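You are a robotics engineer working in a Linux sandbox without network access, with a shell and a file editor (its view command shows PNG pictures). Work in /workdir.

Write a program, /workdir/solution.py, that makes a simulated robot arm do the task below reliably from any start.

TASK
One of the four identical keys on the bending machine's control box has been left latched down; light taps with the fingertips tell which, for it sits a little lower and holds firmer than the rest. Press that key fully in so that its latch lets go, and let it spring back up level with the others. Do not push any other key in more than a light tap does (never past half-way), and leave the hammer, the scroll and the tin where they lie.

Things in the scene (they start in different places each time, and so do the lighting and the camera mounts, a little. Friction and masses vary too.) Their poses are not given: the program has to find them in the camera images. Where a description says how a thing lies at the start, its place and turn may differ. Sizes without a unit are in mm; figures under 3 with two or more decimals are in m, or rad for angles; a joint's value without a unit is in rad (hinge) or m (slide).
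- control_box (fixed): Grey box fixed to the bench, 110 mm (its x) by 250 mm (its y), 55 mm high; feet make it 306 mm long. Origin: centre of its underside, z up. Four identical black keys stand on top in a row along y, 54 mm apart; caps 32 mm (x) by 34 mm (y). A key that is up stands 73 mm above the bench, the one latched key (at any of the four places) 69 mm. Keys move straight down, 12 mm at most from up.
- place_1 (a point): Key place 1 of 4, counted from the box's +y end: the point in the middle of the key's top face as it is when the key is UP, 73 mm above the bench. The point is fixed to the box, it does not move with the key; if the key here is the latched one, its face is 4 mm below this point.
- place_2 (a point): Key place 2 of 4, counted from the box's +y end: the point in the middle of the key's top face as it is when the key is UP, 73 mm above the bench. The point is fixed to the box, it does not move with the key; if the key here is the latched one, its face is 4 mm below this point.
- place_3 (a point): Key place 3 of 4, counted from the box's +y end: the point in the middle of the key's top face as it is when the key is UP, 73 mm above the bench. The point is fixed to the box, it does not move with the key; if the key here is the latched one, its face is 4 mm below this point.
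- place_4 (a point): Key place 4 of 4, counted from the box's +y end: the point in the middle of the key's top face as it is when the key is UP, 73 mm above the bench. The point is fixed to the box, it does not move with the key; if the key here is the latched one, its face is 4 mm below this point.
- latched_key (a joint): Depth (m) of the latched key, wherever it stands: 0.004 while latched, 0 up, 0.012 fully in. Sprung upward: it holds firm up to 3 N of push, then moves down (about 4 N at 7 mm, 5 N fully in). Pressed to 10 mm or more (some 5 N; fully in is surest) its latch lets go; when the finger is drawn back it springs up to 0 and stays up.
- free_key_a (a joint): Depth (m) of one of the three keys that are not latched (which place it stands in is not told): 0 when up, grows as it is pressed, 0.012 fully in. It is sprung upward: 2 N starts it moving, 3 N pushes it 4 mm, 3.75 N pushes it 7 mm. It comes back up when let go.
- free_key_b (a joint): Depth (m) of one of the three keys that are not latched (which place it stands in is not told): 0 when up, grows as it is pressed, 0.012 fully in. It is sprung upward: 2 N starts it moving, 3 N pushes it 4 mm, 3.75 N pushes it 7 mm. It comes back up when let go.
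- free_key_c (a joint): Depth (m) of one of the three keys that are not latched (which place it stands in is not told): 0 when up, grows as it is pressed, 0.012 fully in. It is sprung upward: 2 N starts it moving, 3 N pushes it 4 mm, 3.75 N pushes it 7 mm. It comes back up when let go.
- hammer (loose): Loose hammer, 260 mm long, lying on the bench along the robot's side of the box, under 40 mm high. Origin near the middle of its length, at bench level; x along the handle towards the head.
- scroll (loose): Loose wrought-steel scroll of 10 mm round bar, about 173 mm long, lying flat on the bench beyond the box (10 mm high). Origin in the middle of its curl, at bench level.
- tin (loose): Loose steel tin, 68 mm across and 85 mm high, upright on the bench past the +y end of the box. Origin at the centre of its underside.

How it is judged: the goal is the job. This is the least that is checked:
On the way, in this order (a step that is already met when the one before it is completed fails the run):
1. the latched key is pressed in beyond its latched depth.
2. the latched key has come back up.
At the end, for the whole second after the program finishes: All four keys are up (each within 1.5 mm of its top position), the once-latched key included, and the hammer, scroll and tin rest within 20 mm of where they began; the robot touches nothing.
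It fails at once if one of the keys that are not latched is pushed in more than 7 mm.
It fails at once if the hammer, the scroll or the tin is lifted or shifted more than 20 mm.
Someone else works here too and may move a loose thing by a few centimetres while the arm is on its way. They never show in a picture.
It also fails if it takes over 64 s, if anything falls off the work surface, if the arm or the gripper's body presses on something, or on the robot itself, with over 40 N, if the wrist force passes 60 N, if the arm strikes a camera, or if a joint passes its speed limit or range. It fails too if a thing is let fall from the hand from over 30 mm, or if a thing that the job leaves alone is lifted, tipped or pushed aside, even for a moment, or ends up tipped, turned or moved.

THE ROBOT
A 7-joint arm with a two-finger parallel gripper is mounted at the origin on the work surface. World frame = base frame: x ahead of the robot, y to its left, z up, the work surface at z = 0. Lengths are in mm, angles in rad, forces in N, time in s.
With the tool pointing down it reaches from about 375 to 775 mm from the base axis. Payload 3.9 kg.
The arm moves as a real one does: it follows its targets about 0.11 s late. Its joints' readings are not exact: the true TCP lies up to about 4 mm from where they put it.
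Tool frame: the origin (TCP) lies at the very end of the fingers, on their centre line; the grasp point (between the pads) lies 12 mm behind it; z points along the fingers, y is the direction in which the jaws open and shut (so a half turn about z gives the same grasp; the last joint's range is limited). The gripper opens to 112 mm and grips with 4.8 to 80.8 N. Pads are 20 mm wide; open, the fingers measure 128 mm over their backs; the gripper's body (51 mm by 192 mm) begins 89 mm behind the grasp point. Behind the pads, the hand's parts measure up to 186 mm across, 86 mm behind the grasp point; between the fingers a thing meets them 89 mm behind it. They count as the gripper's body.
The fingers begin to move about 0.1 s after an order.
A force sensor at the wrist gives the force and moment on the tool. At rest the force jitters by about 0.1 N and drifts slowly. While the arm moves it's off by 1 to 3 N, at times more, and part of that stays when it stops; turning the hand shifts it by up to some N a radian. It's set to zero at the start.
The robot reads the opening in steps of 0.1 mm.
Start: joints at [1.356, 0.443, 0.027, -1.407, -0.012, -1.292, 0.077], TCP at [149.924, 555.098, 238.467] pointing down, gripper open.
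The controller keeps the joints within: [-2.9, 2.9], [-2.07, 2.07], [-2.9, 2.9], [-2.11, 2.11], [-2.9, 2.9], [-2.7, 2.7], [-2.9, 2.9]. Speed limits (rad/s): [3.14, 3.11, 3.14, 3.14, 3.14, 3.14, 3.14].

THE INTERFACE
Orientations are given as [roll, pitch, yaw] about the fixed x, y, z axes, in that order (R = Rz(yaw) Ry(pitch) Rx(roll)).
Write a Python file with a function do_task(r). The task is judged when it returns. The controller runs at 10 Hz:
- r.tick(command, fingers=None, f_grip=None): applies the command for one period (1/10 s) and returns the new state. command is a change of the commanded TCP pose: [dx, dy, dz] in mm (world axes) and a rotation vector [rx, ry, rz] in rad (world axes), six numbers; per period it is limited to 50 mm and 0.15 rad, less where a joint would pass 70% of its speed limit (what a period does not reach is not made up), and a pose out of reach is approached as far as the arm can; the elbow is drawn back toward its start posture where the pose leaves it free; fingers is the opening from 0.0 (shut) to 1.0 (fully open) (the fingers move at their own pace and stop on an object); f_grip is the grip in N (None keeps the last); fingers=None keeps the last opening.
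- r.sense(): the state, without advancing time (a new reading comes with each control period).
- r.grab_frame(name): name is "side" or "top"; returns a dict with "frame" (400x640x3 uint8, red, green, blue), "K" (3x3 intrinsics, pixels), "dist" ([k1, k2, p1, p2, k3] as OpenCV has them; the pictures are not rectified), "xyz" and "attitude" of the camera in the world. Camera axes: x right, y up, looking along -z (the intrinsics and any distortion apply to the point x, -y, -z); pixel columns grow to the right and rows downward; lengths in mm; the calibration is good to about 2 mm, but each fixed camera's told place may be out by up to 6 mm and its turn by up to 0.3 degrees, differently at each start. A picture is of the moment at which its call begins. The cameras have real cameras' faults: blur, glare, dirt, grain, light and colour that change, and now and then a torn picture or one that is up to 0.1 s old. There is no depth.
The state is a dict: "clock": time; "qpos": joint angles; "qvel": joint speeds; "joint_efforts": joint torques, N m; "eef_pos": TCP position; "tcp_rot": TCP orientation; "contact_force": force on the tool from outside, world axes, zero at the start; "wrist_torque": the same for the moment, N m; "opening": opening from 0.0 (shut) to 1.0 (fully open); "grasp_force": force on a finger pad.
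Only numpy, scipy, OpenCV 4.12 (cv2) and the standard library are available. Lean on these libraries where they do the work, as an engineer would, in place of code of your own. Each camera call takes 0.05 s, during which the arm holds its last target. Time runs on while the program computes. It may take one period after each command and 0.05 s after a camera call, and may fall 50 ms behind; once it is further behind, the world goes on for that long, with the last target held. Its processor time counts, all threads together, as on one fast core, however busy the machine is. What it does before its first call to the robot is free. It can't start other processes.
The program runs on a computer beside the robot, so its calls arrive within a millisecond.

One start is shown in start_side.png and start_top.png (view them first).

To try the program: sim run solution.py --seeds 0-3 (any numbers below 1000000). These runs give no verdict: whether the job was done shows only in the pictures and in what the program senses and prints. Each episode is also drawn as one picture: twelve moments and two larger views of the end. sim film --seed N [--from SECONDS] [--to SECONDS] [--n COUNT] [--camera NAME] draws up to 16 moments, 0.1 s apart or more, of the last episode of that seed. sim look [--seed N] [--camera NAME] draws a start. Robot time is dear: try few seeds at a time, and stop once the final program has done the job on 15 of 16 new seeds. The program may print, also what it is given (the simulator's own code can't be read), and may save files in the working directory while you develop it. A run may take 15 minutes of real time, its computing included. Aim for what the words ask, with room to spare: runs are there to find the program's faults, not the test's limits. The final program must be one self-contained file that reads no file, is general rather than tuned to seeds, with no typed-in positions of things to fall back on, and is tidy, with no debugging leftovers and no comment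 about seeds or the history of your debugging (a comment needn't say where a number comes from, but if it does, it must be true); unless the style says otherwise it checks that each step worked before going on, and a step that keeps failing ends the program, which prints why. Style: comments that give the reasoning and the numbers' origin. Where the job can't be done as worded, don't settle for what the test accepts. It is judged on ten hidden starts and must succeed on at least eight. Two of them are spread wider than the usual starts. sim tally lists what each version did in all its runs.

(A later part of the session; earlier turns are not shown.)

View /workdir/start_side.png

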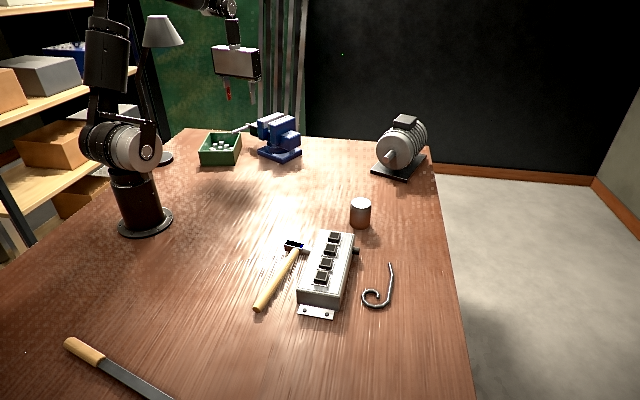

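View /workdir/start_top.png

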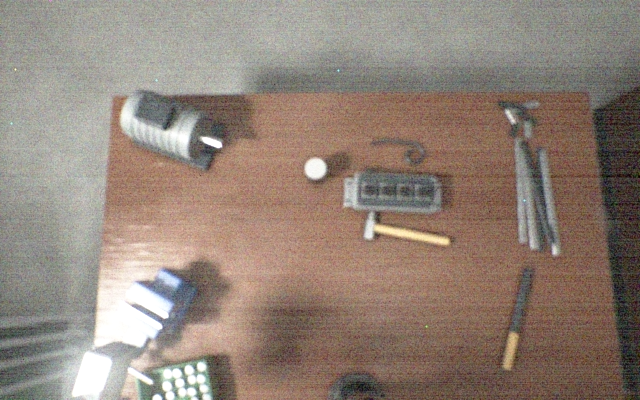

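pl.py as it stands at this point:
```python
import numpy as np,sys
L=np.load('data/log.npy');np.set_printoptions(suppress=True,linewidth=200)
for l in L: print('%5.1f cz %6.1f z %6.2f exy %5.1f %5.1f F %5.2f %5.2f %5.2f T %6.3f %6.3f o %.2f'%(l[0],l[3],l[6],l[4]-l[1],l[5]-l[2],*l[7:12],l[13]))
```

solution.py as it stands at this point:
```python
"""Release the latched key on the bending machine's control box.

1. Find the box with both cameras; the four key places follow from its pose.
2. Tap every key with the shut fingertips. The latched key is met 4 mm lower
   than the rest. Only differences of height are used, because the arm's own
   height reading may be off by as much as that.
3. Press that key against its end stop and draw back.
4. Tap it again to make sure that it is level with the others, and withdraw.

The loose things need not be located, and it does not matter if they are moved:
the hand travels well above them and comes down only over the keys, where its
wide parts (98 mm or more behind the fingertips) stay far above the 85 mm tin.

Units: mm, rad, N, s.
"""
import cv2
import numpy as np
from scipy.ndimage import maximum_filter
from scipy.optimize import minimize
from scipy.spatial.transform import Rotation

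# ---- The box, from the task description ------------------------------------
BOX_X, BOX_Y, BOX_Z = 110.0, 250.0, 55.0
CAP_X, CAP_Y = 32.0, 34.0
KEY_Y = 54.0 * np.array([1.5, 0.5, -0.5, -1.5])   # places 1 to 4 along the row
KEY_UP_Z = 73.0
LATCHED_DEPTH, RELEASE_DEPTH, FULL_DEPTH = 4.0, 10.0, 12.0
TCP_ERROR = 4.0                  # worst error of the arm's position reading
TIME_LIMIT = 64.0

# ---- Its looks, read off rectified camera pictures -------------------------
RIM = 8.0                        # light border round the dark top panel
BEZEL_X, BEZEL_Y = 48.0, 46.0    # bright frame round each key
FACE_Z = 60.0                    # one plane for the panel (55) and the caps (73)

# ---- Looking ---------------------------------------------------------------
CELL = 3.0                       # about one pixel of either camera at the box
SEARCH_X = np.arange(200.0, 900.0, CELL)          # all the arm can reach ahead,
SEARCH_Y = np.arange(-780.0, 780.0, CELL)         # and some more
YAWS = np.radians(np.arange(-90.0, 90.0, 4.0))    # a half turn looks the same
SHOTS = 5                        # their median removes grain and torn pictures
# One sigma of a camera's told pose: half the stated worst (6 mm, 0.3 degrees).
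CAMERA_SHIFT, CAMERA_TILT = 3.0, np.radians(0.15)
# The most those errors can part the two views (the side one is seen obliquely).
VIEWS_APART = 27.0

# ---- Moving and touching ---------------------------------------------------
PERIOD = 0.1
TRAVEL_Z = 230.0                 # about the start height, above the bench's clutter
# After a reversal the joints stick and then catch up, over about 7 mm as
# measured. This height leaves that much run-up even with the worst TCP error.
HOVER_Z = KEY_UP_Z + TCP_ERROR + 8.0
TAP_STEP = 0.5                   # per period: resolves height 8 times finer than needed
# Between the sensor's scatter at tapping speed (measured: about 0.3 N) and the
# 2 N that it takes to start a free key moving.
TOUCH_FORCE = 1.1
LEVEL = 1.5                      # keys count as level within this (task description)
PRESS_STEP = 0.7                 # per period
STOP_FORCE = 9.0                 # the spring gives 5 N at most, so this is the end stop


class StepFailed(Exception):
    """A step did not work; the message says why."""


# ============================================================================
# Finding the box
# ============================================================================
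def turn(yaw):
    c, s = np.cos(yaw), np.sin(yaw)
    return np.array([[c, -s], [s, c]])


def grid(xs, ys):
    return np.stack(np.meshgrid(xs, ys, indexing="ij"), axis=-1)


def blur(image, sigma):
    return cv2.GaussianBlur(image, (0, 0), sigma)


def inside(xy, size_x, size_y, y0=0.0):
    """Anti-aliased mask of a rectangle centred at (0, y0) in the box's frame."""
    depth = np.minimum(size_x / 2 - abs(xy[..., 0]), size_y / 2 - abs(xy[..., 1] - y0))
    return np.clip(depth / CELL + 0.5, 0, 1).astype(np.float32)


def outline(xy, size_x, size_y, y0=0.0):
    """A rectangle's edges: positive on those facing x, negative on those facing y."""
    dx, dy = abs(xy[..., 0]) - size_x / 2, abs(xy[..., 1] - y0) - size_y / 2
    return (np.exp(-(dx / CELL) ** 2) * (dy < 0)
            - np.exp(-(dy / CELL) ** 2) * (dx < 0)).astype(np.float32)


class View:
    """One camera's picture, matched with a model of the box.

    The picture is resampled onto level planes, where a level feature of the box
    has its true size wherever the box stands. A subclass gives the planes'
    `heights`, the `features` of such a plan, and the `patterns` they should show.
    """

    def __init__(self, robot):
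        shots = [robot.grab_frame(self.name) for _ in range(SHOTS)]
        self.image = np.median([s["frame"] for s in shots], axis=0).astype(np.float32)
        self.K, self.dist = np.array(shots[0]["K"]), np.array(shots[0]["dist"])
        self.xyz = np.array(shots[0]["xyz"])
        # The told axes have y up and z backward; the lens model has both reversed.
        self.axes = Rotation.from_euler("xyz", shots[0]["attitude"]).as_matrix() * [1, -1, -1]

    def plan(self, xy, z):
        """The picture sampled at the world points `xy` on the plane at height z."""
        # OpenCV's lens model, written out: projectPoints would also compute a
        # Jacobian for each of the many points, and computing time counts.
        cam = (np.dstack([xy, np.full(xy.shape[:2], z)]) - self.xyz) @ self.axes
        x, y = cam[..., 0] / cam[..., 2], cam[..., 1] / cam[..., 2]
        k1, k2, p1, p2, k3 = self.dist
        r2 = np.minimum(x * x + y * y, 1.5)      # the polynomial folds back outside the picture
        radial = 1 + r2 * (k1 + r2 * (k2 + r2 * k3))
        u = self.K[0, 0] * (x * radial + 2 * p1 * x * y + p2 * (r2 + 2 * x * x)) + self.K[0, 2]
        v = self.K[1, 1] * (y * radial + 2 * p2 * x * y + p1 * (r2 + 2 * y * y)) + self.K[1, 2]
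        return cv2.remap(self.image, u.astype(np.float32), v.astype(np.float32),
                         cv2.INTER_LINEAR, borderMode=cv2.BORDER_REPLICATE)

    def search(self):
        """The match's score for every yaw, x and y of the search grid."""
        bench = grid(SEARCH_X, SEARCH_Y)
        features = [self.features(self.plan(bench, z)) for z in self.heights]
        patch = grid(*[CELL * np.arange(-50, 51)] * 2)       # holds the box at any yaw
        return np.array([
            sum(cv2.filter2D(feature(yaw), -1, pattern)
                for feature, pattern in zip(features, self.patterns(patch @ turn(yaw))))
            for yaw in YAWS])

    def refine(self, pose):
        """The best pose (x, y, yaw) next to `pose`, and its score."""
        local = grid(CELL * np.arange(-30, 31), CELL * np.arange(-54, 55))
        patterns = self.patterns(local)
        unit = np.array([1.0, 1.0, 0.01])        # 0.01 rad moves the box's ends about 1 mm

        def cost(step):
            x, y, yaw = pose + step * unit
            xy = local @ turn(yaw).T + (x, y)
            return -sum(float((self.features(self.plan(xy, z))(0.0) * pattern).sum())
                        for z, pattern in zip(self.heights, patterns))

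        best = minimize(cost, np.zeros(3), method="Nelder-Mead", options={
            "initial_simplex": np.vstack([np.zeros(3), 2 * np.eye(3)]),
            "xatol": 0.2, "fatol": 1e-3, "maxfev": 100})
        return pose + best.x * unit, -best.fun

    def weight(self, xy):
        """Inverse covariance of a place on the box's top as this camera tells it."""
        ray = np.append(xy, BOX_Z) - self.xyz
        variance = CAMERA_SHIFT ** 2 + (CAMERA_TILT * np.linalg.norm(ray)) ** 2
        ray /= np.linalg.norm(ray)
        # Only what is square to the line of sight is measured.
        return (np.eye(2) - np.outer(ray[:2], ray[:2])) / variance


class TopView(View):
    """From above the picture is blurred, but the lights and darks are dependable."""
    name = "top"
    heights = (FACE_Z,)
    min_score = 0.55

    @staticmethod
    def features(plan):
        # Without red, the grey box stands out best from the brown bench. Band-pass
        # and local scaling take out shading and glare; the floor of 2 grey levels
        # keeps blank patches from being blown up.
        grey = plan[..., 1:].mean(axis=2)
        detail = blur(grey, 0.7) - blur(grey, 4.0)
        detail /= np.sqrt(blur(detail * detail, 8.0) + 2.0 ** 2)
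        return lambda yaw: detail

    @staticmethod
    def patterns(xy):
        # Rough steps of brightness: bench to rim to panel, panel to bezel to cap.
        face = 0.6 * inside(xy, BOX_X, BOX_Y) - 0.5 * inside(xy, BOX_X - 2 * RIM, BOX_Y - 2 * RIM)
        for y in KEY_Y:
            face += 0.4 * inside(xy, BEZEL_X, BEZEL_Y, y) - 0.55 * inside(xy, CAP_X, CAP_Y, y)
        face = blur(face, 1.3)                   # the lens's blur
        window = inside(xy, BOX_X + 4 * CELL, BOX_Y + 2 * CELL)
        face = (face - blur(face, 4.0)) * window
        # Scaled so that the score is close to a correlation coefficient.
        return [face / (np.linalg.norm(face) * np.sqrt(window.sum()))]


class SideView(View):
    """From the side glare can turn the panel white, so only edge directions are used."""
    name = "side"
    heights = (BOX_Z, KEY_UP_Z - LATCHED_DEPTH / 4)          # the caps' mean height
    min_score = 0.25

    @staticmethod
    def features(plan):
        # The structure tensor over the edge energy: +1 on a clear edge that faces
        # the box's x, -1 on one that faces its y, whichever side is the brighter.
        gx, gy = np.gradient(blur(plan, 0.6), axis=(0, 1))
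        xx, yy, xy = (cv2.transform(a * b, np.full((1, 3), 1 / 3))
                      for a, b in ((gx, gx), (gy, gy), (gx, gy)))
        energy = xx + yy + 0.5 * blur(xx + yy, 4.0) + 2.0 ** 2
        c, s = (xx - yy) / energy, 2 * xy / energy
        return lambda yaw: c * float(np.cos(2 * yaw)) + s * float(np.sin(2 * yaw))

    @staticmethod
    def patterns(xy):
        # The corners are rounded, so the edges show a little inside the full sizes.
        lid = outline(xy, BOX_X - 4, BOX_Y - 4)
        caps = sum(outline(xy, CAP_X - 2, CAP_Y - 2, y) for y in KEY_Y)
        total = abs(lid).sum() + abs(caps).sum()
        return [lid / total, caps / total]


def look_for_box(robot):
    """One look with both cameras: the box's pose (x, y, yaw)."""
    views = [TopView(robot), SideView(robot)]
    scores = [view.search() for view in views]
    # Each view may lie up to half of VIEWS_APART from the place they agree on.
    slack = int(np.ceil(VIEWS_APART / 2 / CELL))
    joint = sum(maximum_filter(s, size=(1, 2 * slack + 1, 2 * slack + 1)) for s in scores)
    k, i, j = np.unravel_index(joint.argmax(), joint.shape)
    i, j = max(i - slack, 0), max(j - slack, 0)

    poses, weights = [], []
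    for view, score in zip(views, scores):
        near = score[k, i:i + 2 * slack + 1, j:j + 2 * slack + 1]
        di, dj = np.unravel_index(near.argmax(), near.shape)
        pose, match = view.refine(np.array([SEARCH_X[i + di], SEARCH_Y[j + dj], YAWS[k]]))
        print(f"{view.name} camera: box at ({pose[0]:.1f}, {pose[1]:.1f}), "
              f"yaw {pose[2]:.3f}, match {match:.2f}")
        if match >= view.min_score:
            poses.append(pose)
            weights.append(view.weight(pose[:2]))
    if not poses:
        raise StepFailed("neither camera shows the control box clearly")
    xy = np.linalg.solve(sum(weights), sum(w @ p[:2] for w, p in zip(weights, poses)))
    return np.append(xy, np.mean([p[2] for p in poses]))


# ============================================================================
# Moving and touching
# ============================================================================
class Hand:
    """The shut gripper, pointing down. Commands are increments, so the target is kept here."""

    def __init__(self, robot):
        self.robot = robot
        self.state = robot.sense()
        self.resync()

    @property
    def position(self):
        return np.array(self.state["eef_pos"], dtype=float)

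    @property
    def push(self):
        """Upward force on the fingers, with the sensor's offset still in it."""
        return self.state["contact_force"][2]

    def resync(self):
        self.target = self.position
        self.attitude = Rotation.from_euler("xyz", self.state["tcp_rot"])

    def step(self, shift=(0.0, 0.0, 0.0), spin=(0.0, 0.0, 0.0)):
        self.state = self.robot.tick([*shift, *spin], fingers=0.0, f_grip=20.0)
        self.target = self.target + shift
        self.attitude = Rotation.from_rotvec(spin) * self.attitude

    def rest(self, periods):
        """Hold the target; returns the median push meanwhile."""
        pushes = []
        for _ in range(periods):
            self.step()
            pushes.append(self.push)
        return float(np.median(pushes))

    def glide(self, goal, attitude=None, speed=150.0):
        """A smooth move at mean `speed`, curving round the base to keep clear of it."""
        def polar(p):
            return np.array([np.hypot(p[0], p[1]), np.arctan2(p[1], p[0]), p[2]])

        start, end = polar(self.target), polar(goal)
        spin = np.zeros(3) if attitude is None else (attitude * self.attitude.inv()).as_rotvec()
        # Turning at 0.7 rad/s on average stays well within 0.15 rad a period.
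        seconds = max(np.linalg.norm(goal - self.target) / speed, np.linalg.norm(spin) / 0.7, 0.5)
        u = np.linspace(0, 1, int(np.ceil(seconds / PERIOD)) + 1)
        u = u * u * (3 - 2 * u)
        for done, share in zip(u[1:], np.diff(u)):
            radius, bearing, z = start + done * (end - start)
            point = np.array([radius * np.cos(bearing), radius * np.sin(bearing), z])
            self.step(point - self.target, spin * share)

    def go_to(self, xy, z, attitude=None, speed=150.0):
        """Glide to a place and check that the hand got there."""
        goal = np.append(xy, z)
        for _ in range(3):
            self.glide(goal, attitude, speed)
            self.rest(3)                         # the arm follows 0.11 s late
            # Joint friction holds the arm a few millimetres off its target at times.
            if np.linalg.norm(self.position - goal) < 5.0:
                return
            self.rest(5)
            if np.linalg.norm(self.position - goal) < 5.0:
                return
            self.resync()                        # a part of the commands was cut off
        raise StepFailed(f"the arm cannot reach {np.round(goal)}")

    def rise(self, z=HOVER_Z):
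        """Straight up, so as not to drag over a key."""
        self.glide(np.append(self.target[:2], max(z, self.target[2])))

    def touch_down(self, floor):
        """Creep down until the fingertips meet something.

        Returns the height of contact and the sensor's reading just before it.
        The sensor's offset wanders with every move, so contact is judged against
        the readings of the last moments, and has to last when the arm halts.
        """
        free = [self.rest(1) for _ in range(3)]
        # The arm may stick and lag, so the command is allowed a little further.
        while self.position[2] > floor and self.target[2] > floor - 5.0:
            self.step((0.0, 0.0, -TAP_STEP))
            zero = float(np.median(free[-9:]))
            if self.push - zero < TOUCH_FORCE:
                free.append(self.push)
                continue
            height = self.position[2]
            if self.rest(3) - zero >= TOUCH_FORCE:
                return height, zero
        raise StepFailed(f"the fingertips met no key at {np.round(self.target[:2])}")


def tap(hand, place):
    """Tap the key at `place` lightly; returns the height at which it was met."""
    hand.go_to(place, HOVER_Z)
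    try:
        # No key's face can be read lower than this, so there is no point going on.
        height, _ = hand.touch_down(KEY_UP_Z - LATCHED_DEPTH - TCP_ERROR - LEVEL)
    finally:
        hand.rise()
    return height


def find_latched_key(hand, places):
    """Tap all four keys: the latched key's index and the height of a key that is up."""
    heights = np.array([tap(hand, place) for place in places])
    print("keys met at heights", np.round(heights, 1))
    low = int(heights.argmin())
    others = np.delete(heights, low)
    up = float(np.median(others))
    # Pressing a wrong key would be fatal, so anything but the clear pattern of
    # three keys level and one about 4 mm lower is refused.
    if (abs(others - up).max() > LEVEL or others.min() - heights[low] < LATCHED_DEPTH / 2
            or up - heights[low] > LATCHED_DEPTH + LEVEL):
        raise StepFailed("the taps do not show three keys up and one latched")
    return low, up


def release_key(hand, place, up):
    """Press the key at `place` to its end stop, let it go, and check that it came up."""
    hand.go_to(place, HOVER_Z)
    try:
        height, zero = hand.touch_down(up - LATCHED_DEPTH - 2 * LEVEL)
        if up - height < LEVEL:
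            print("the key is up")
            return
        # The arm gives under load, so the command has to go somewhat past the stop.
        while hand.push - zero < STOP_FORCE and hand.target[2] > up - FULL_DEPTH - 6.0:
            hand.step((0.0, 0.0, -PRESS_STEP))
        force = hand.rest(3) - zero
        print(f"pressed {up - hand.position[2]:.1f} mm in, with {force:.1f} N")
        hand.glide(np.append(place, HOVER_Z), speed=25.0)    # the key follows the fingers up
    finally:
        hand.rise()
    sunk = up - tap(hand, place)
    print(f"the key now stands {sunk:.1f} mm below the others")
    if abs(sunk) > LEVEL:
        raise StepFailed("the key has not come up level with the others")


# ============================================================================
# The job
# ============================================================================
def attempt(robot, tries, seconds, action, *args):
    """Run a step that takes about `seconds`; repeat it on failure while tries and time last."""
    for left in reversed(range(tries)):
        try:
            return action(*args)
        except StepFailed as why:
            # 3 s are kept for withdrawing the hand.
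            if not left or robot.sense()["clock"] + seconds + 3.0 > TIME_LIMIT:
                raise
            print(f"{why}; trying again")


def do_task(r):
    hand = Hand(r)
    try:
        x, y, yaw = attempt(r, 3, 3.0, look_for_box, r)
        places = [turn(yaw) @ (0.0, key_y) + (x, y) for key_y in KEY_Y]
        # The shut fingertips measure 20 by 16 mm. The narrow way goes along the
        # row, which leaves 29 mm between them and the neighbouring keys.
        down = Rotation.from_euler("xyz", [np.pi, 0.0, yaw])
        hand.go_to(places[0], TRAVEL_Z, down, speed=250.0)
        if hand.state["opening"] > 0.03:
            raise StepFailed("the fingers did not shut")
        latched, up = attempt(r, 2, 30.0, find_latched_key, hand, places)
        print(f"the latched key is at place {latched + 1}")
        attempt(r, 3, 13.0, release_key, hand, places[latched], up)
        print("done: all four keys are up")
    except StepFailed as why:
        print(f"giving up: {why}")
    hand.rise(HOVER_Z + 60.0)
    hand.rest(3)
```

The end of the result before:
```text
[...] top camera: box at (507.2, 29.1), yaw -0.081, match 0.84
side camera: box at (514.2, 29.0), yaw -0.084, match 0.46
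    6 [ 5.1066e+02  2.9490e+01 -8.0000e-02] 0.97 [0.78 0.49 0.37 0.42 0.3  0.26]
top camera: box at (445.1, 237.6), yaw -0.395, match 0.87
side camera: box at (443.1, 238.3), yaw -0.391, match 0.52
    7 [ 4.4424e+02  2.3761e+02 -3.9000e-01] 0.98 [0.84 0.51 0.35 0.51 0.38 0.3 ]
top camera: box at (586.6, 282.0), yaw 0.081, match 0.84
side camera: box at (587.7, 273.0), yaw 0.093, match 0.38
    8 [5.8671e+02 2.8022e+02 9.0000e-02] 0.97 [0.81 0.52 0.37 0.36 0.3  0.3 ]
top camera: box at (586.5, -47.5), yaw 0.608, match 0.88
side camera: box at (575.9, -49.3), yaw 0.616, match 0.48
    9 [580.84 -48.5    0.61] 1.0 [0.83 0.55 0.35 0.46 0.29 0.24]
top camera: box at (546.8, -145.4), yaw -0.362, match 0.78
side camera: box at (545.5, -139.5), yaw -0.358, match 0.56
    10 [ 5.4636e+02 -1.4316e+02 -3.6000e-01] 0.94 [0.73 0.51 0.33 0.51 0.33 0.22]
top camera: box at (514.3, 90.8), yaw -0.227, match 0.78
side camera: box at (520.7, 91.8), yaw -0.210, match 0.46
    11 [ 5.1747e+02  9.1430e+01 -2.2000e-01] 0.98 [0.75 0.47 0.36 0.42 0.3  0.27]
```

```bash
cd /workdir; sed -i 's/min_score = 0.55/min_score = 0.6              # measured: the box scores 0.75 or more, other things under 0.4/; s/min_score = 0.25/min_score = 0.33             # measured: the box scores 0.38 or more, other things about 0.3/' solution.py
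cat > wrap.txt <<'E'

import pickle
_do=do_task
class Rec:
    def __init__(s,r):s.r=r;s.log=[];s.fr={'top':[],'side':[]};s.c=np.array(r.sense()['eef_pos'])
    def sense(s):return s.r.sense()
    def grab_frame(s,n):f=s.r.grab_frame(n);s.fr[n].append(f);return f
    def tick(s,c,**k):
        t=s.r.tick(c,**k);s.c=s.c+c[:3];s.log.append([t['clock'],*s.c,*t['eef_pos'],*t['contact_force'],*t['wrist_torque'],t['opening']]);return t
def do_task(r):
    q=Rec(r);_do(q);n='%d'%q.log[-1][1];print('log',n);np.save(f'/workdir/data/log{n}.npy',np.array(q.log))
E
cat solution.py wrap.txt > dev.py; sim run dev.py --seeds 0-3
```

```text
seed 0: ran (41.05 s, 1.25 s of it while the program computed)
  peaks (forces smoothed over 0.04 s; joint_speed as a share of its limit): {'wrist_N': 12.0, 'joint_speed': 0.18}
  printed:
    top camera: box at (668.4, 13.2), yaw -0.536, match 0.84
    side camera: box at (664.8, 8.8), yaw -0.528, match 0.59
    keys met at heights [71.5 71.7 67.7 71.7]
    the latched key is at place 3
    pressed 12.1 mm in, with 11.5 N
    the key now stands 0.1 mm below the others
    done: all four keys are up
    log 652
seed 1: ran (40.24 s, 1.24 s of it while the program computed)
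  peaks (forces smoothed over 0.04 s; joint_speed as a share of its limit): {'wrist_N': 13.58, 'joint_speed': 0.17}
  printed:
    top camera: box at (544.6, 177.5), yaw 0.169, match 0.77
    side camera: box at (553.1, 155.7), yaw 0.170, match 0.46
    keys met at heights [67.8 71.7 71.7 71.7]
    the latched key is at place 1
    pressed 12.1 mm in, with 13.3 N
    the key now stands 0.0 mm below the others
    done: all four keys are up
    log 533
seed 2: ran (40.84 s, 1.24 s of it while the program computed)
  peaks (forces smoothed over 0.04 s; joint_speed as a share of its limit): {'wrist_N': 14.01, 'joint_speed': 0.18}
  printed:
    top camera: box at (559.9, 6.0), yaw -0.385, match 0.87
    side camera: box at (558.7, 3.2), yaw -0.377, match 0.52
    keys met at heights [71.8 67.8 71.7 71.8]
    the latched key is at place 2
    pressed 12.1 mm in, with 13.4 N
    the key now stands 0.0 mm below the others
    done: all four keys are up
    log 569
seed 3: ran (40.59 s, 1.29 s of it while the program computed)
  peaks (forces smoothed over 0.04 s; joint_speed as a share of its limit): {'wrist_N': 14.13, 'joint_speed': 0.19}
  printed:
    top camera: box at (561.8, -52.4), yaw -0.023, match 0.82
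    side camera: box at (564.9, -54.5), yaw -0.022, match 0.51
    keys met at heights [71.2 71.7 67.8 71.7]
    the latched key is at place 3
    pressed 12.0 mm in, with 13.6 N
    the key now stands -0.0 mm below the others
    done: all four keys are up
    log 562
seed 0 drawn, picture: /workdir/pics/film_17_0.png
seed 1 drawn, picture: /workdir/pics/film_17_1.png
seed 2 drawn, picture: /workdir/pics/film_17_2.png
seed 3 drawn, picture: /workdir/pics/film_17_3.png
4 run
```

```bash
cd /workdir; sed -i "s#'data/log.npy'#sys.argv[1]#" pl.py; python3 pl.py data/log562.npy | awk '$5<80 || $1<2.5' | cut -c1-72
```

View /workdir/pics/film_17_1.png

```text
  1.9 cz  237.8 z 237.84 exy  -2.8   0.8 F -0.05 -0.06 -0.02 T -0.002  0
  2.0 cz  237.7 z 237.85 exy  -9.8   2.9 F -0.87  0.55 -0.09 T  0.030  0
  2.1 cz  237.6 z 238.02 exy -14.9   4.4 F -1.11  0.12  0.04 T  0.035  0
  2.2 cz  237.4 z 238.30 exy -18.0   5.3 F -0.93  0.01 -1.32 T -0.027  0
  2.3 cz  237.1 z 239.26 exy -20.5   7.3 F  0.57  0.02  0.25 T  0.012  0
  2.4 cz  236.8 z 238.94 exy -23.0   9.4 F -1.50  0.11  1.62 T  0.022  0
  7.7 cz   78.5 z  79.64 exy   0.2   0.3 F  0.12 -2.12 -0.22 T -0.032 -0
  7.8 cz   78.0 z  79.15 exy   0.2   0.4 F  0.12 -2.16 -0.16 T -0.018 -0
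  7.9 cz   77.5 z  78.73 exy   0.2   0.3 F  0.18 -2.05 -0.05 T -0.020 -0
  8.0 cz   77.0 z  78.27 exy   0.2   0.3 F  0.18 -2.03 -0.11 T -0.027  0
  8.1 cz   76.5 z  77.81 exy   0.2   0.3 F  0.30 -2.03 -0.05 T -0.012  0
  8.2 cz   76.0 z  77.37 exy   0.2   0.3 F  0.19 -2.29 -0.21 T -0.031  0
  8.3 cz   75.5 z  76.98 exy   0.3   0.3 F  0.17 -2.00 -0.08 T -0.026  0
  8.4 cz   75.0 z  76.64 exy   0.4   0.3 F  0.15 -2.31 -0.01 T -0.019  0
  8.5 cz   74.5 z  76.23 exy   0.4   0.3 F  0.22 -2.15 -0.34 T -0.030  0
  8.6 cz   74.0 z  75.86 exy   0.4   0.4 F  0.31 -2.04 -0.26 T -0.018  0
  8.7 cz   73.5 z  75.50 exy   0.5   0.4 F  0.26 -1.91 -0.24 T -0.020  0
  8.8 cz   73.0 z  75.14 exy   0.5   0.4 F  0.23 -1.89 -0.22 T -0.020  0
  8.9 cz   72.5 z  74.76 exy   0.6   0.4 F  0.30 -1.94 -0.36 T -0.027  0
  9.0 cz   72.0 z  74.43 exy   0.6   0.4 F  0.40 -1.93 -0.23 T -0.015  0
  9.1 cz   71.5 z  74.11 exy   0.7   0.4 F  0.25 -1.87 -0.25 T -0.032  0
  9.2 cz   71.0 z  73.81 exy   0.8   0.4 F  0.21 -2.01 -0.16 T -0.017 -0
  9.3 cz   70.5 z  73.32 exy   0.8   0.4 F -0.00 -2.04 -0.01 T -0.018  0
  9.4 cz   70.0 z  72.09 exy   0.5   0.4 F -0.08 -2.12 -0.35 T -0.019  0
  9.5 cz   69.5 z  71.25 exy   0.5   0.4 F  0.11 -1.93  1.73 T  0.015  0
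  9.6 cz   69.5 z  70.62 exy   0.5   0.4 F  0.28 -1.91  2.02 T  0.029 -0
  9.7 cz   69.5 z  70.37 exy   0.4   0.4 F  0.61 -1.81  1.97 T  0.031 -0
  9.8 cz   69.5 z  70.18 exy   0.4   0.3 F  0.84 -1.68  2.01 T  0.031 -0
  9.9 cz   71.1 z  70.12 exy   0.5   0.4 F  0.53 -1.81  2.06 T  0.029 -0
 10.0 cz   75.0 z  70.06 exy   0.5   0.4 F  0.78 -1.59  1.62 T  0.089 -0
 10.1 cz   79.5 z  70.69 exy  -1.5   0.1 F  2.18 -1.53  0.94 T  0.037 -0
 10.2 cz   83.4 z  74.84 exy  -3.8  -0.2 F -0.15 -1.92 -0.60 T -0.021  0
 12.7 cz   78.5 z  79.88 exy   0.3   0.3 F  0.20 -1.81 -0.19 T -0.022  0
 12.8 cz   78.0 z  79.23 exy   0.2   0.3 F  0.20 -1.99 -0.10 T -0.019  0
 12.9 cz   77.5 z  78.67 exy   0.2   0.4 F  0.29 -2.02 -0.35 T -0.013 -0
 13.0 cz   77.0 z  78.16 exy   0.2   0.3 F  0.26 -1.89 -0.31 T -0.021  0
 13.1 cz   76.5 z  77.64 exy   0.2   0.4 F  0.11 -1.90 -0.26 T -0.007  0
 13.2 cz   76.0 z  77.11 exy   0.2   0.3 F  0.16 -1.98 -0.38 T -0.019  0
 13.3 cz   75.5 z  76.62 exy   0.2   0.3 F  0.01 -2.18 -0.26 T -0.013 -0
 13.4 cz   75.0 z  76.11 exy   0.1   0.3 F  0.19 -2.01 -0.38 T -0.021  0
 13.5 cz   74.5 z  75.64 exy   0.2   0.3 F  0.43 -1.83 -0.27 T -0.019  0
 13.6 cz   74.0 z  75.11 exy   0.2   0.3 F  0.27 -2.02 -0.66 T -0.018  0
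 13.7 cz   73.5 z  74.62 exy   0.2   0.4 F  0.16 -1.97 -0.21 T -0.007  0
 13.8 cz   73.0 z  74.16 exy   0.2   0.3 F  0.14 -2.06  0.07 T -0.013  0
 13.9 cz   72.5 z  73.63 exy   0.2   0.3 F  0.19 -2.09 -0.24 T -0.021  0
 14.0 cz   72.0 z  73.12 exy   0.2   0.3 F  0.12 -1.96 -0.05 T -0.013 -0
 14.1 cz   71.5 z  72.60 exy   0.2   0.3 F -0.05 -1.83 -0.20 T -0.028  0
 14.2 cz   71.0 z  72.12 exy   0.2   0.3 F  0.22 -1.85 -0.24 T -0.029 -0
 14.3 cz   70.5 z  71.73 exy   0.2   0.3 F -0.07 -1.65  1.52 T  0.034  0
 14.4 cz   70.5 z  71.39 exy   0.2   0.3 F -0.22 -1.80  1.66 T  0.027  0
 14.5 cz   70.5 z  71.24 exy   0.2   0.3 F -0.06 -1.74  1.68 T  0.025  0
 14.6 cz   70.5 z  71.20 exy   0.2   0.3 F -0.17 -1.73  1.67 T  0.018  0
 14.7 cz   72.0 z  71.19 exy   0.2   0.3 F -0.36 -1.78  1.65 T  0.014  0
 14.8 cz   75.6 z  71.19 exy   0.2   0.3 F -0.66 -1.61  1.60 T  0.028  0
 14.9 cz   79.9 z  71.39 exy  -1.5   0.3 F  1.79 -2.12  1.23 T -0.008 -0
 15.0 cz   83.5 z  75.06 exy  -3.4   0.3 F -0.28 -2.05 -0.83 T -0.010  0
 17.5 cz   78.5 z  79.66 exy   0.3   0.9 F  0.25 -1.83 -0.30 T -0.026  0
 17.6 cz   78.0 z  79.16 exy   0.2   0.5 F  0.31 -1.81 -0.25 T -0.032  0
 17.7 cz   77.5 z  78.65 exy   0.2   0.3 F  0.43 -2.00  0.10 T -0.009  0
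 17.8 cz   77.0 z  78.15 exy   0.2   0.3 F  0.40 -1.70 -0.05 T -0.017 -0
 17.9 cz   76.5 z  77.61 exy   0.1   0.3 F  0.24 -1.85 -0.13 T -0.021 -0
 18.0 cz   76.0 z  77.10 exy   0.1   0.4 F  0.45 -1.83 -0.11 T -0.019  0
 18.1 cz   75.5 z  76.65 exy   0.2   0.4 F  0.22 -1.86  0.01 T -0.001  0
 18.2 cz   75.0 z  76.11 exy   0.1   0.2 F  0.67 -2.36 -0.08 T -0.007  0
 18.3 cz   74.5 z  75.66 exy   0.2   0.2 F  0.58 -1.83  0.08 T -0.020  0
 18.4 cz   74.0 z  75.15 exy   0.1   0.2 F  0.41 -2.24  0.08 T -0.020 -0
 18.5 cz   73.5 z  74.64 exy   0.2   0.3 F  0.61 -2.20  0.06 T -0.008  0
 18.6 cz   73.0 z  74.15 exy   0.2   0.3 F  0.59 -2.06 -0.06 T -0.025 -0
 18.7 cz   72.5 z  73.64 exy   0.2   0.3 F  0.32 -1.93 -0.27 T -0.025  0
 18.8 cz   72.0 z  73.14 exy   0.2   0.3 F  0.44 -1.89 -0.19 T -0.019  0
 18.9 cz   71.5 z  72.61 exy   0.2   0.3 F  0.54 -1.93 -0.16 T -0.013  0
 19.0 cz   71.0 z  72.13 exy   0.2   0.3 F  0.48 -1.95 -0.13 T -0.018 -0
 19.1 cz   70.5 z  71.60 exy   0.2   0.4 F  0.34 -2.07 -0.23 T -0.019  0
 19.2 cz   70.0 z  71.14 exy   0.2   0.4 F  0.27 -2.08 -0.19 T -0.012 -0
 19.3 cz   69.5 z  70.64 exy   0.2   0.4 F  0.35 -2.18 -0.11 T -0.016  0
 19.4 cz   69.0 z  70.12 exy   0.2   0.4 F  0.35 -2.20 -0.13 T -0.031  0
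 19.5 cz   68.5 z  69.62 exy   0.2   0.4 F  0.33 -2.20 -0.05 T -0.014  0
 19.6 cz   68.0 z  69.11 exy   0.1   0.4 F  0.39 -1.93 -0.03 T  0.007 -0
 19.7 cz   67.5 z  68.63 exy   0.2   0.2 F  0.45 -2.05  0.03 T -0.021 -0
 19.8 cz   67.0 z  68.15 exy   0.2   0.2 F  0.55 -2.31  0.03 T -0.032 -0
 19.9 cz   66.5 z  67.79 exy   0.2   0.2 F -0.18 -1.85  2.78 T  0.038  0
 20.0 cz   66.5 z  67.47 exy   0.2   0.2 F -0.26 -1.51  2.80 T  0.059  0
 20.1 cz   66.5 z  67.33 exy   0.2   0.2 F -0.32 -1.40  2.86 T  0.106  0
 20.2 cz   66.5 z  67.29 exy   0.2   0.2 F -0.30 -1.34  2.85 T  0.121  0
 20.3 cz   68.4 z  67.27 exy   0.2   0.2 F -0.32 -1.14  2.79 T  0.157  0
 20.4 cz   73.0 z  67.29 exy   0.1   0.2 F  0.81 -1.27  2.61 T  0.187 -0
 20.5 cz   78.5 z  68.27 exy  -2.0   0.6 F  0.10 -2.13 -0.24 T -0.001  0
 20.6 cz   83.1 z  73.69 exy  -3.3   0.7 F  0.24 -1.71 -0.47 T -0.016  0
 23.1 cz   78.5 z  79.65 exy   0.3   0.7 F  0.47 -1.92 -0.18 T -0.008  0
 23.2 cz   78.0 z  79.15 exy   0.3   0.8 F  0.52 -1.86 -0.16 T -0.025  0
 23.3 cz   77.5 z  78.64 exy   0.3   0.6 F  0.53 -1.94 -0.12 T -0.016  0
 23.4 cz   77.0 z  78.16 exy   0.3   0.6 F  0.66 -1.98 -0.00 T -0.023  0
 23.5 cz   76.5 z  77.64 exy   0.3   0.7 F  0.49 -1.96 -0.19 T -0.012  0
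 23.6 cz   76.0 z  77.11 exy   0.3   0.8 F  0.44 -1.93 -0.38 T -0.019  0
 23.7 cz   75.5 z  76.63 exy   0.3   0.9 F  0.35 -2.03 -0.15 T -0.023  0
 23.8 cz   75.0 z  76.13 exy   0.3   0.9 F  0.38 -1.77 -0.25 T -0.004  0
 23.9 cz   74.5 z  75.59 exy   0.3   1.0 F  0.53 -1.61 -0.05 T -0.025 -0
 24.0 cz   74.0 z  75.14 exy   0.4   1.0 F  0.25 -1.93 -0.02 T -0.008  0
 24.1 cz   73.5 z  74.63 exy   0.3   0.9 F  0.40 -1.83 -0.10 T  0.008 -0
 24.2 cz   73.0 z  74.12 exy   0.2   0.5 F  0.34 -1.88 -0.10 T -0.009  0
 24.3 cz   72.5 z  73.62 exy   0.2   0.3 F  0.12 -1.83 -0.12 T -0.017  0
 24.4 cz   72.0 z  73.11 exy   0.1   0.2 F  0.28 -1.75 -0.11 T -0.010  0
 24.5 cz   71.5 z  72.62 exy   0.1   0.3 F  0.12 -1.83  0.07 T -0.030 -0
 24.6 cz   71.0 z  72.12 exy   0.1   0.2 F  0.32 -1.89  0.14 T -0.013  0
 24.7 cz   70.5 z  71.73 exy   0.1   0.0 F  0.17 -1.25  1.70 T  0.173  0
 24.8 cz   70.5 z  71.39 exy   0.1   0.1 F -0.56 -3.17  1.65 T -0.326  0
 24.9 cz   70.5 z  71.25 exy   0.1   0.1 F -0.50 -3.08  1.55 T -0.271  0
 25.0 cz   70.5 z  71.26 exy   0.1   0.1 F -0.58 -2.97  1.59 T -0.280  0
 25.1 cz   72.0 z  71.23 exy   0.1   0.1 F -0.48 -3.08  1.69 T -0.277  0
 25.2 cz   75.6 z  71.26 exy   0.1   0.1 F -0.53 -3.02  1.57 T -0.279  0
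 25.3 cz   79.9 z  71.39 exy  -1.4   0.6 F  2.18 -2.35  0.97 T -0.140 -0
 25.4 cz   83.5 z  74.89 exy  -3.0   1.4 F  0.22 -1.62 -0.35 T -0.015  0
 27.9 cz   78.5 z  79.65 exy   0.2   0.1 F  0.33 -2.18 -0.40 T -0.029 -0
 28.0 cz   78.0 z  79.15 exy   0.1   0.1 F  0.29 -2.29 -0.21 T -0.025  0
 28.1 cz   77.5 z  78.65 exy   0.2   0.1 F  0.24 -2.22 -0.26 T -0.017  0
 28.2 cz   77.0 z  78.15 exy   0.2   0.0 F  0.36 -2.27 -0.22 T -0.018  0
 28.3 cz   76.5 z  77.64 exy   0.1  -0.0 F  0.25 -2.17 -0.12 T -0.007  0
 28.4 cz   76.0 z  77.13 exy   0.1  -0.1 F  0.34 -2.22 -0.06 T -0.028 -0
 28.5 cz   75.5 z  76.63 exy   0.1  -0.1 F  0.39 -1.93 -0.24 T -0.022 -0
 28.6 cz   75.0 z  76.13 exy   0.1  -0.2 F  0.37 -1.97 -0.33 T -0.014  0
 28.7 cz   74.5 z  75.63 exy   0.1  -0.2 F  0.27 -1.90 -0.12 T -0.018  0
 28.8 cz   74.0 z  75.13 exy   0.1  -0.2 F  0.38 -1.99 -0.04 T -0.032  0
 28.9 cz   73.5 z  74.62 exy   0.1  -0.2 F  0.40 -1.80 -0.26 T -0.028  0
 29.0 cz   73.0 z  74.13 exy   0.1  -0.1 F  0.47 -1.96 -0.16 T -0.000 -0
 29.1 cz   72.5 z  73.63 exy   0.2   0.3 F  0.44 -2.05 -0.07 T -0.007  0
 29.2 cz   72.0 z  73.14 exy   0.2   0.4 F  0.20 -1.80 -0.26 T -0.025  0
 29.3 cz   71.5 z  72.62 exy   0.2   0.5 F  0.18 -1.97 -0.10 T -0.018  0
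 29.4 cz   71.0 z  72.10 exy   0.2   0.4 F  0.15 -1.88  0.10 T -0.017 -0
 29.5 cz   70.5 z  71.60 exy   0.2   0.5 F  0.30 -1.82 -0.06 T -0.022  0
 29.6 cz   70.0 z  71.08 exy   0.2   0.7 F  0.41 -1.88 -0.11 T -0.021  0
 29.7 cz   69.5 z  70.64 exy   0.1   0.2 F  0.42 -1.94  0.04 T -0.019  0
 29.8 cz   69.0 z  70.14 exy   0.1   0.1 F  0.40 -1.74 -0.21 T -0.011 -0
 29.9 cz   68.5 z  69.62 exy   0.1   0.1 F  0.59 -2.15  0.03 T -0.026 -0
 30.0 cz   68.0 z  69.14 exy   0.1   0.1 F  0.36 -1.94  0.18 T -0.014  0
 30.1 cz   67.5 z  68.62 exy   0.1   0.1 F  0.44 -1.99  0.16 T -0.015  0
 30.2 cz   67.0 z  68.11 exy   0.1   0.1 F  0.43 -2.08  0.19 T -0.011  0
 30.3 cz   66.5 z  67.79 exy   0.1   0.1 F -0.45 -1.87  2.65 T  0.029  0
 30.4 cz   66.5 z  67.55 exy   0.1   0.1 F -0.90 -1.80  2.71 T  0.039  0
 30.5 cz   66.5 z  67.25 exy   0.1   0.2 F -0.45 -4.24  2.68 T -0.531  0
 30.6 cz   66.5 z  67.24 exy   0.2   0.2 F -0.53 -4.59  2.82 T -0.553  0
 30.7 cz   65.8 z  67.14 exy   0.1   0.2 F -0.65 -3.23  2.96 T -0.306  0
 30.8 cz   65.1 z  66.58 exy   0.2   0.2 F -0.59 -3.08  3.24 T -0.306  0
 30.9 cz   64.4 z  65.77 exy   0.2   0.2 F -0.27 -3.30  3.27 T -0.323  0
 31.0 cz   63.7 z  65.04 exy   0.1   0.2 F -0.61 -3.06  3.57 T -0.305  0
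 31.1 cz   63.0 z  64.41 exy   0.2   0.2 F -0.71 -3.11  4.59 T -0.283  0
 31.2 cz   62.3 z  63.74 exy   0.1   0.2 F -1.02 -2.94  4.84 T -0.282  0
 31.3 cz   61.6 z  63.04 exy   0.1   0.2 F -0.90 -2.92  4.96 T -0.249  0
 31.4 cz   60.9 z  62.32 exy   0.1   0.2 F -1.14 -2.93  5.02 T -0.250  0
 31.5 cz   60.2 z  61.63 exy   0.2   0.2 F -1.16 -2.74  5.14 T -0.247  0
 31.6 cz   59.5 z  60.97 exy   0.2   0.2 F -1.05 -2.89  5.48 T -0.233  0
 31.7 cz   58.8 z  60.23 exy   0.1   0.2 F -1.24 -2.81  5.71 T -0.211  0
 31.8 cz   58.1 z  59.73 exy   0.2   0.2 F -2.14 -2.62 12.31 T -0.150  0
 31.9 cz   58.1 z  59.70 exy   0.2   0.2 F -2.92 -2.48 13.54 T -0.107  0
 32.0 cz   58.1 z  59.73 exy   0.2   0.2 F -3.05 -2.50 13.69 T -0.089  0
 32.1 cz   58.1 z  59.73 exy   0.2   0.2 F -3.09 -2.56 13.64 T -0.081  0
 32.2 cz   58.7 z  59.71 exy   0.1   0.2 F -2.06 -1.47 13.19 T  0.111  0
 32.3 cz   60.4 z  59.73 exy   0.2   0.2 F -2.01 -1.54 13.08 T  0.103  0
 32.4 cz   63.0 z  59.72 exy   0.2   0.2 F -1.97 -1.65 13.04 T  0.113  0
 32.5 cz   66.2 z  59.75 exy   0.1   0.2 F  2.52 -2.33 10.84 T -0.055 -0
 32.6 cz   69.7 z  60.53 exy  -0.2   0.2 F  4.68 -2.91  3.80 T -0.131 -0
 32.7 cz   73.4 z  63.89 exy  -1.3   0.3 F  4.21 -2.28  3.35 T -0.072 -0
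 32.8 cz   76.9 z  69.37 exy  -1.6   0.4 F  2.16 -1.90  2.30 T -0.085 -0
 32.9 cz   80.1 z  74.50 exy  -2.1   0.6 F -0.00 -1.90 -0.63 T -0.011  0
 33.0 cz   82.7 z  78.80 exy  -1.4   0.8 F  0.04 -2.44 -0.32 T -0.020 -0
 36.1 cz   78.5 z  79.85 exy   0.2  -0.2 F  0.47 -1.56  0.13 T -0.012  0
 36.2 cz   78.0 z  79.24 exy   0.2  -0.1 F  0.32 -1.78 -0.07 T -0.029  0
 36.3 cz   77.5 z  78.73 exy   0.1  -0.1 F  0.15 -1.92  0.06 T -0.004  0
 36.4 cz   77.0 z  78.16 exy   0.1  -0.1 F  0.14 -1.99 -0.33 T -0.006  0
 36.5 cz   76.5 z  77.67 exy   0.1  -0.2 F  0.07 -2.13  0.08 T -0.019  0
 36.6 cz   76.0 z  77.16 exy   0.1  -0.1 F  0.08 -1.92 -0.08 T -0.023  0
 36.7 cz   75.5 z  76.68 exy   0.1  -0.2 F  0.07 -1.78 -0.17 T -0.015  0
 36.8 cz   75.0 z  76.14 exy   0.1  -0.1 F  0.24 -2.07 -0.12 T -0.009  0
 36.9 cz   74.5 z  75.67 exy   0.1  -0.2 F  0.38 -2.00  0.08 T -0.006  0
 37.0 cz   74.0 z  75.14 exy   0.1  -0.2 F  0.40 -2.13 -0.07 T -0.021  0
 37.1 cz   73.5 z  74.66 exy   0.1  -0.1 F  0.49 -1.98 -0.09 T -0.013  0
 37.2 cz   73.0 z  74.19 exy   0.1  -0.2 F  0.48 -1.84 -0.15 T -0.007  0
 37.3 cz   72.5 z  73.65 exy   0.1  -0.1 F  0.48 -1.87  0.16 T -0.014  0
 37.4 cz   72.0 z  73.13 exy   0.1  -0.2 F  0.62 -1.90  0.19 T -0.017  0
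 37.5 cz   71.5 z  72.64 exy   0.1  -0.2 F  0.58 -1.97  0.15 T -0.023  0
 37.6 cz   71.0 z  72.15 exy   0.1  -0.1 F  0.51 -2.02  0.01 T -0.016 -0
 37.7 cz   70.5 z  71.75 exy   0.1  -0.2 F  0.08 -1.85  1.68 T  0.013  0
 37.8 cz   70.5 z  71.39 exy   0.1  -0.2 F  0.05 -1.84  1.86 T  0.018  0
 37.9 cz   70.5 z  71.28 exy   0.1  -0.1 F -0.01 -1.76  1.75 T  0.013  0
 38.0 cz   70.5 z  71.24 exy   0.1  -0.2 F  0.02 -1.87  1.92 T  0.007  0
 38.1 cz   72.0 z  71.20 exy   0.1  -0.2 F  0.00 -1.85  1.78 T  0.019  0
 38.2 cz   75.6 z  71.24 exy   0.1  -0.1 F -0.14 -1.88  1.71 T  0.029  0
 38.3 cz   79.9 z  71.43 exy  -1.6  -0.1 F  1.61 -2.02  1.44 T -0.031 -0
 38.4 cz   83.5 z  75.02 exy  -3.4   0.1 F -0.27 -1.58 -0.66 T -0.010  0
```

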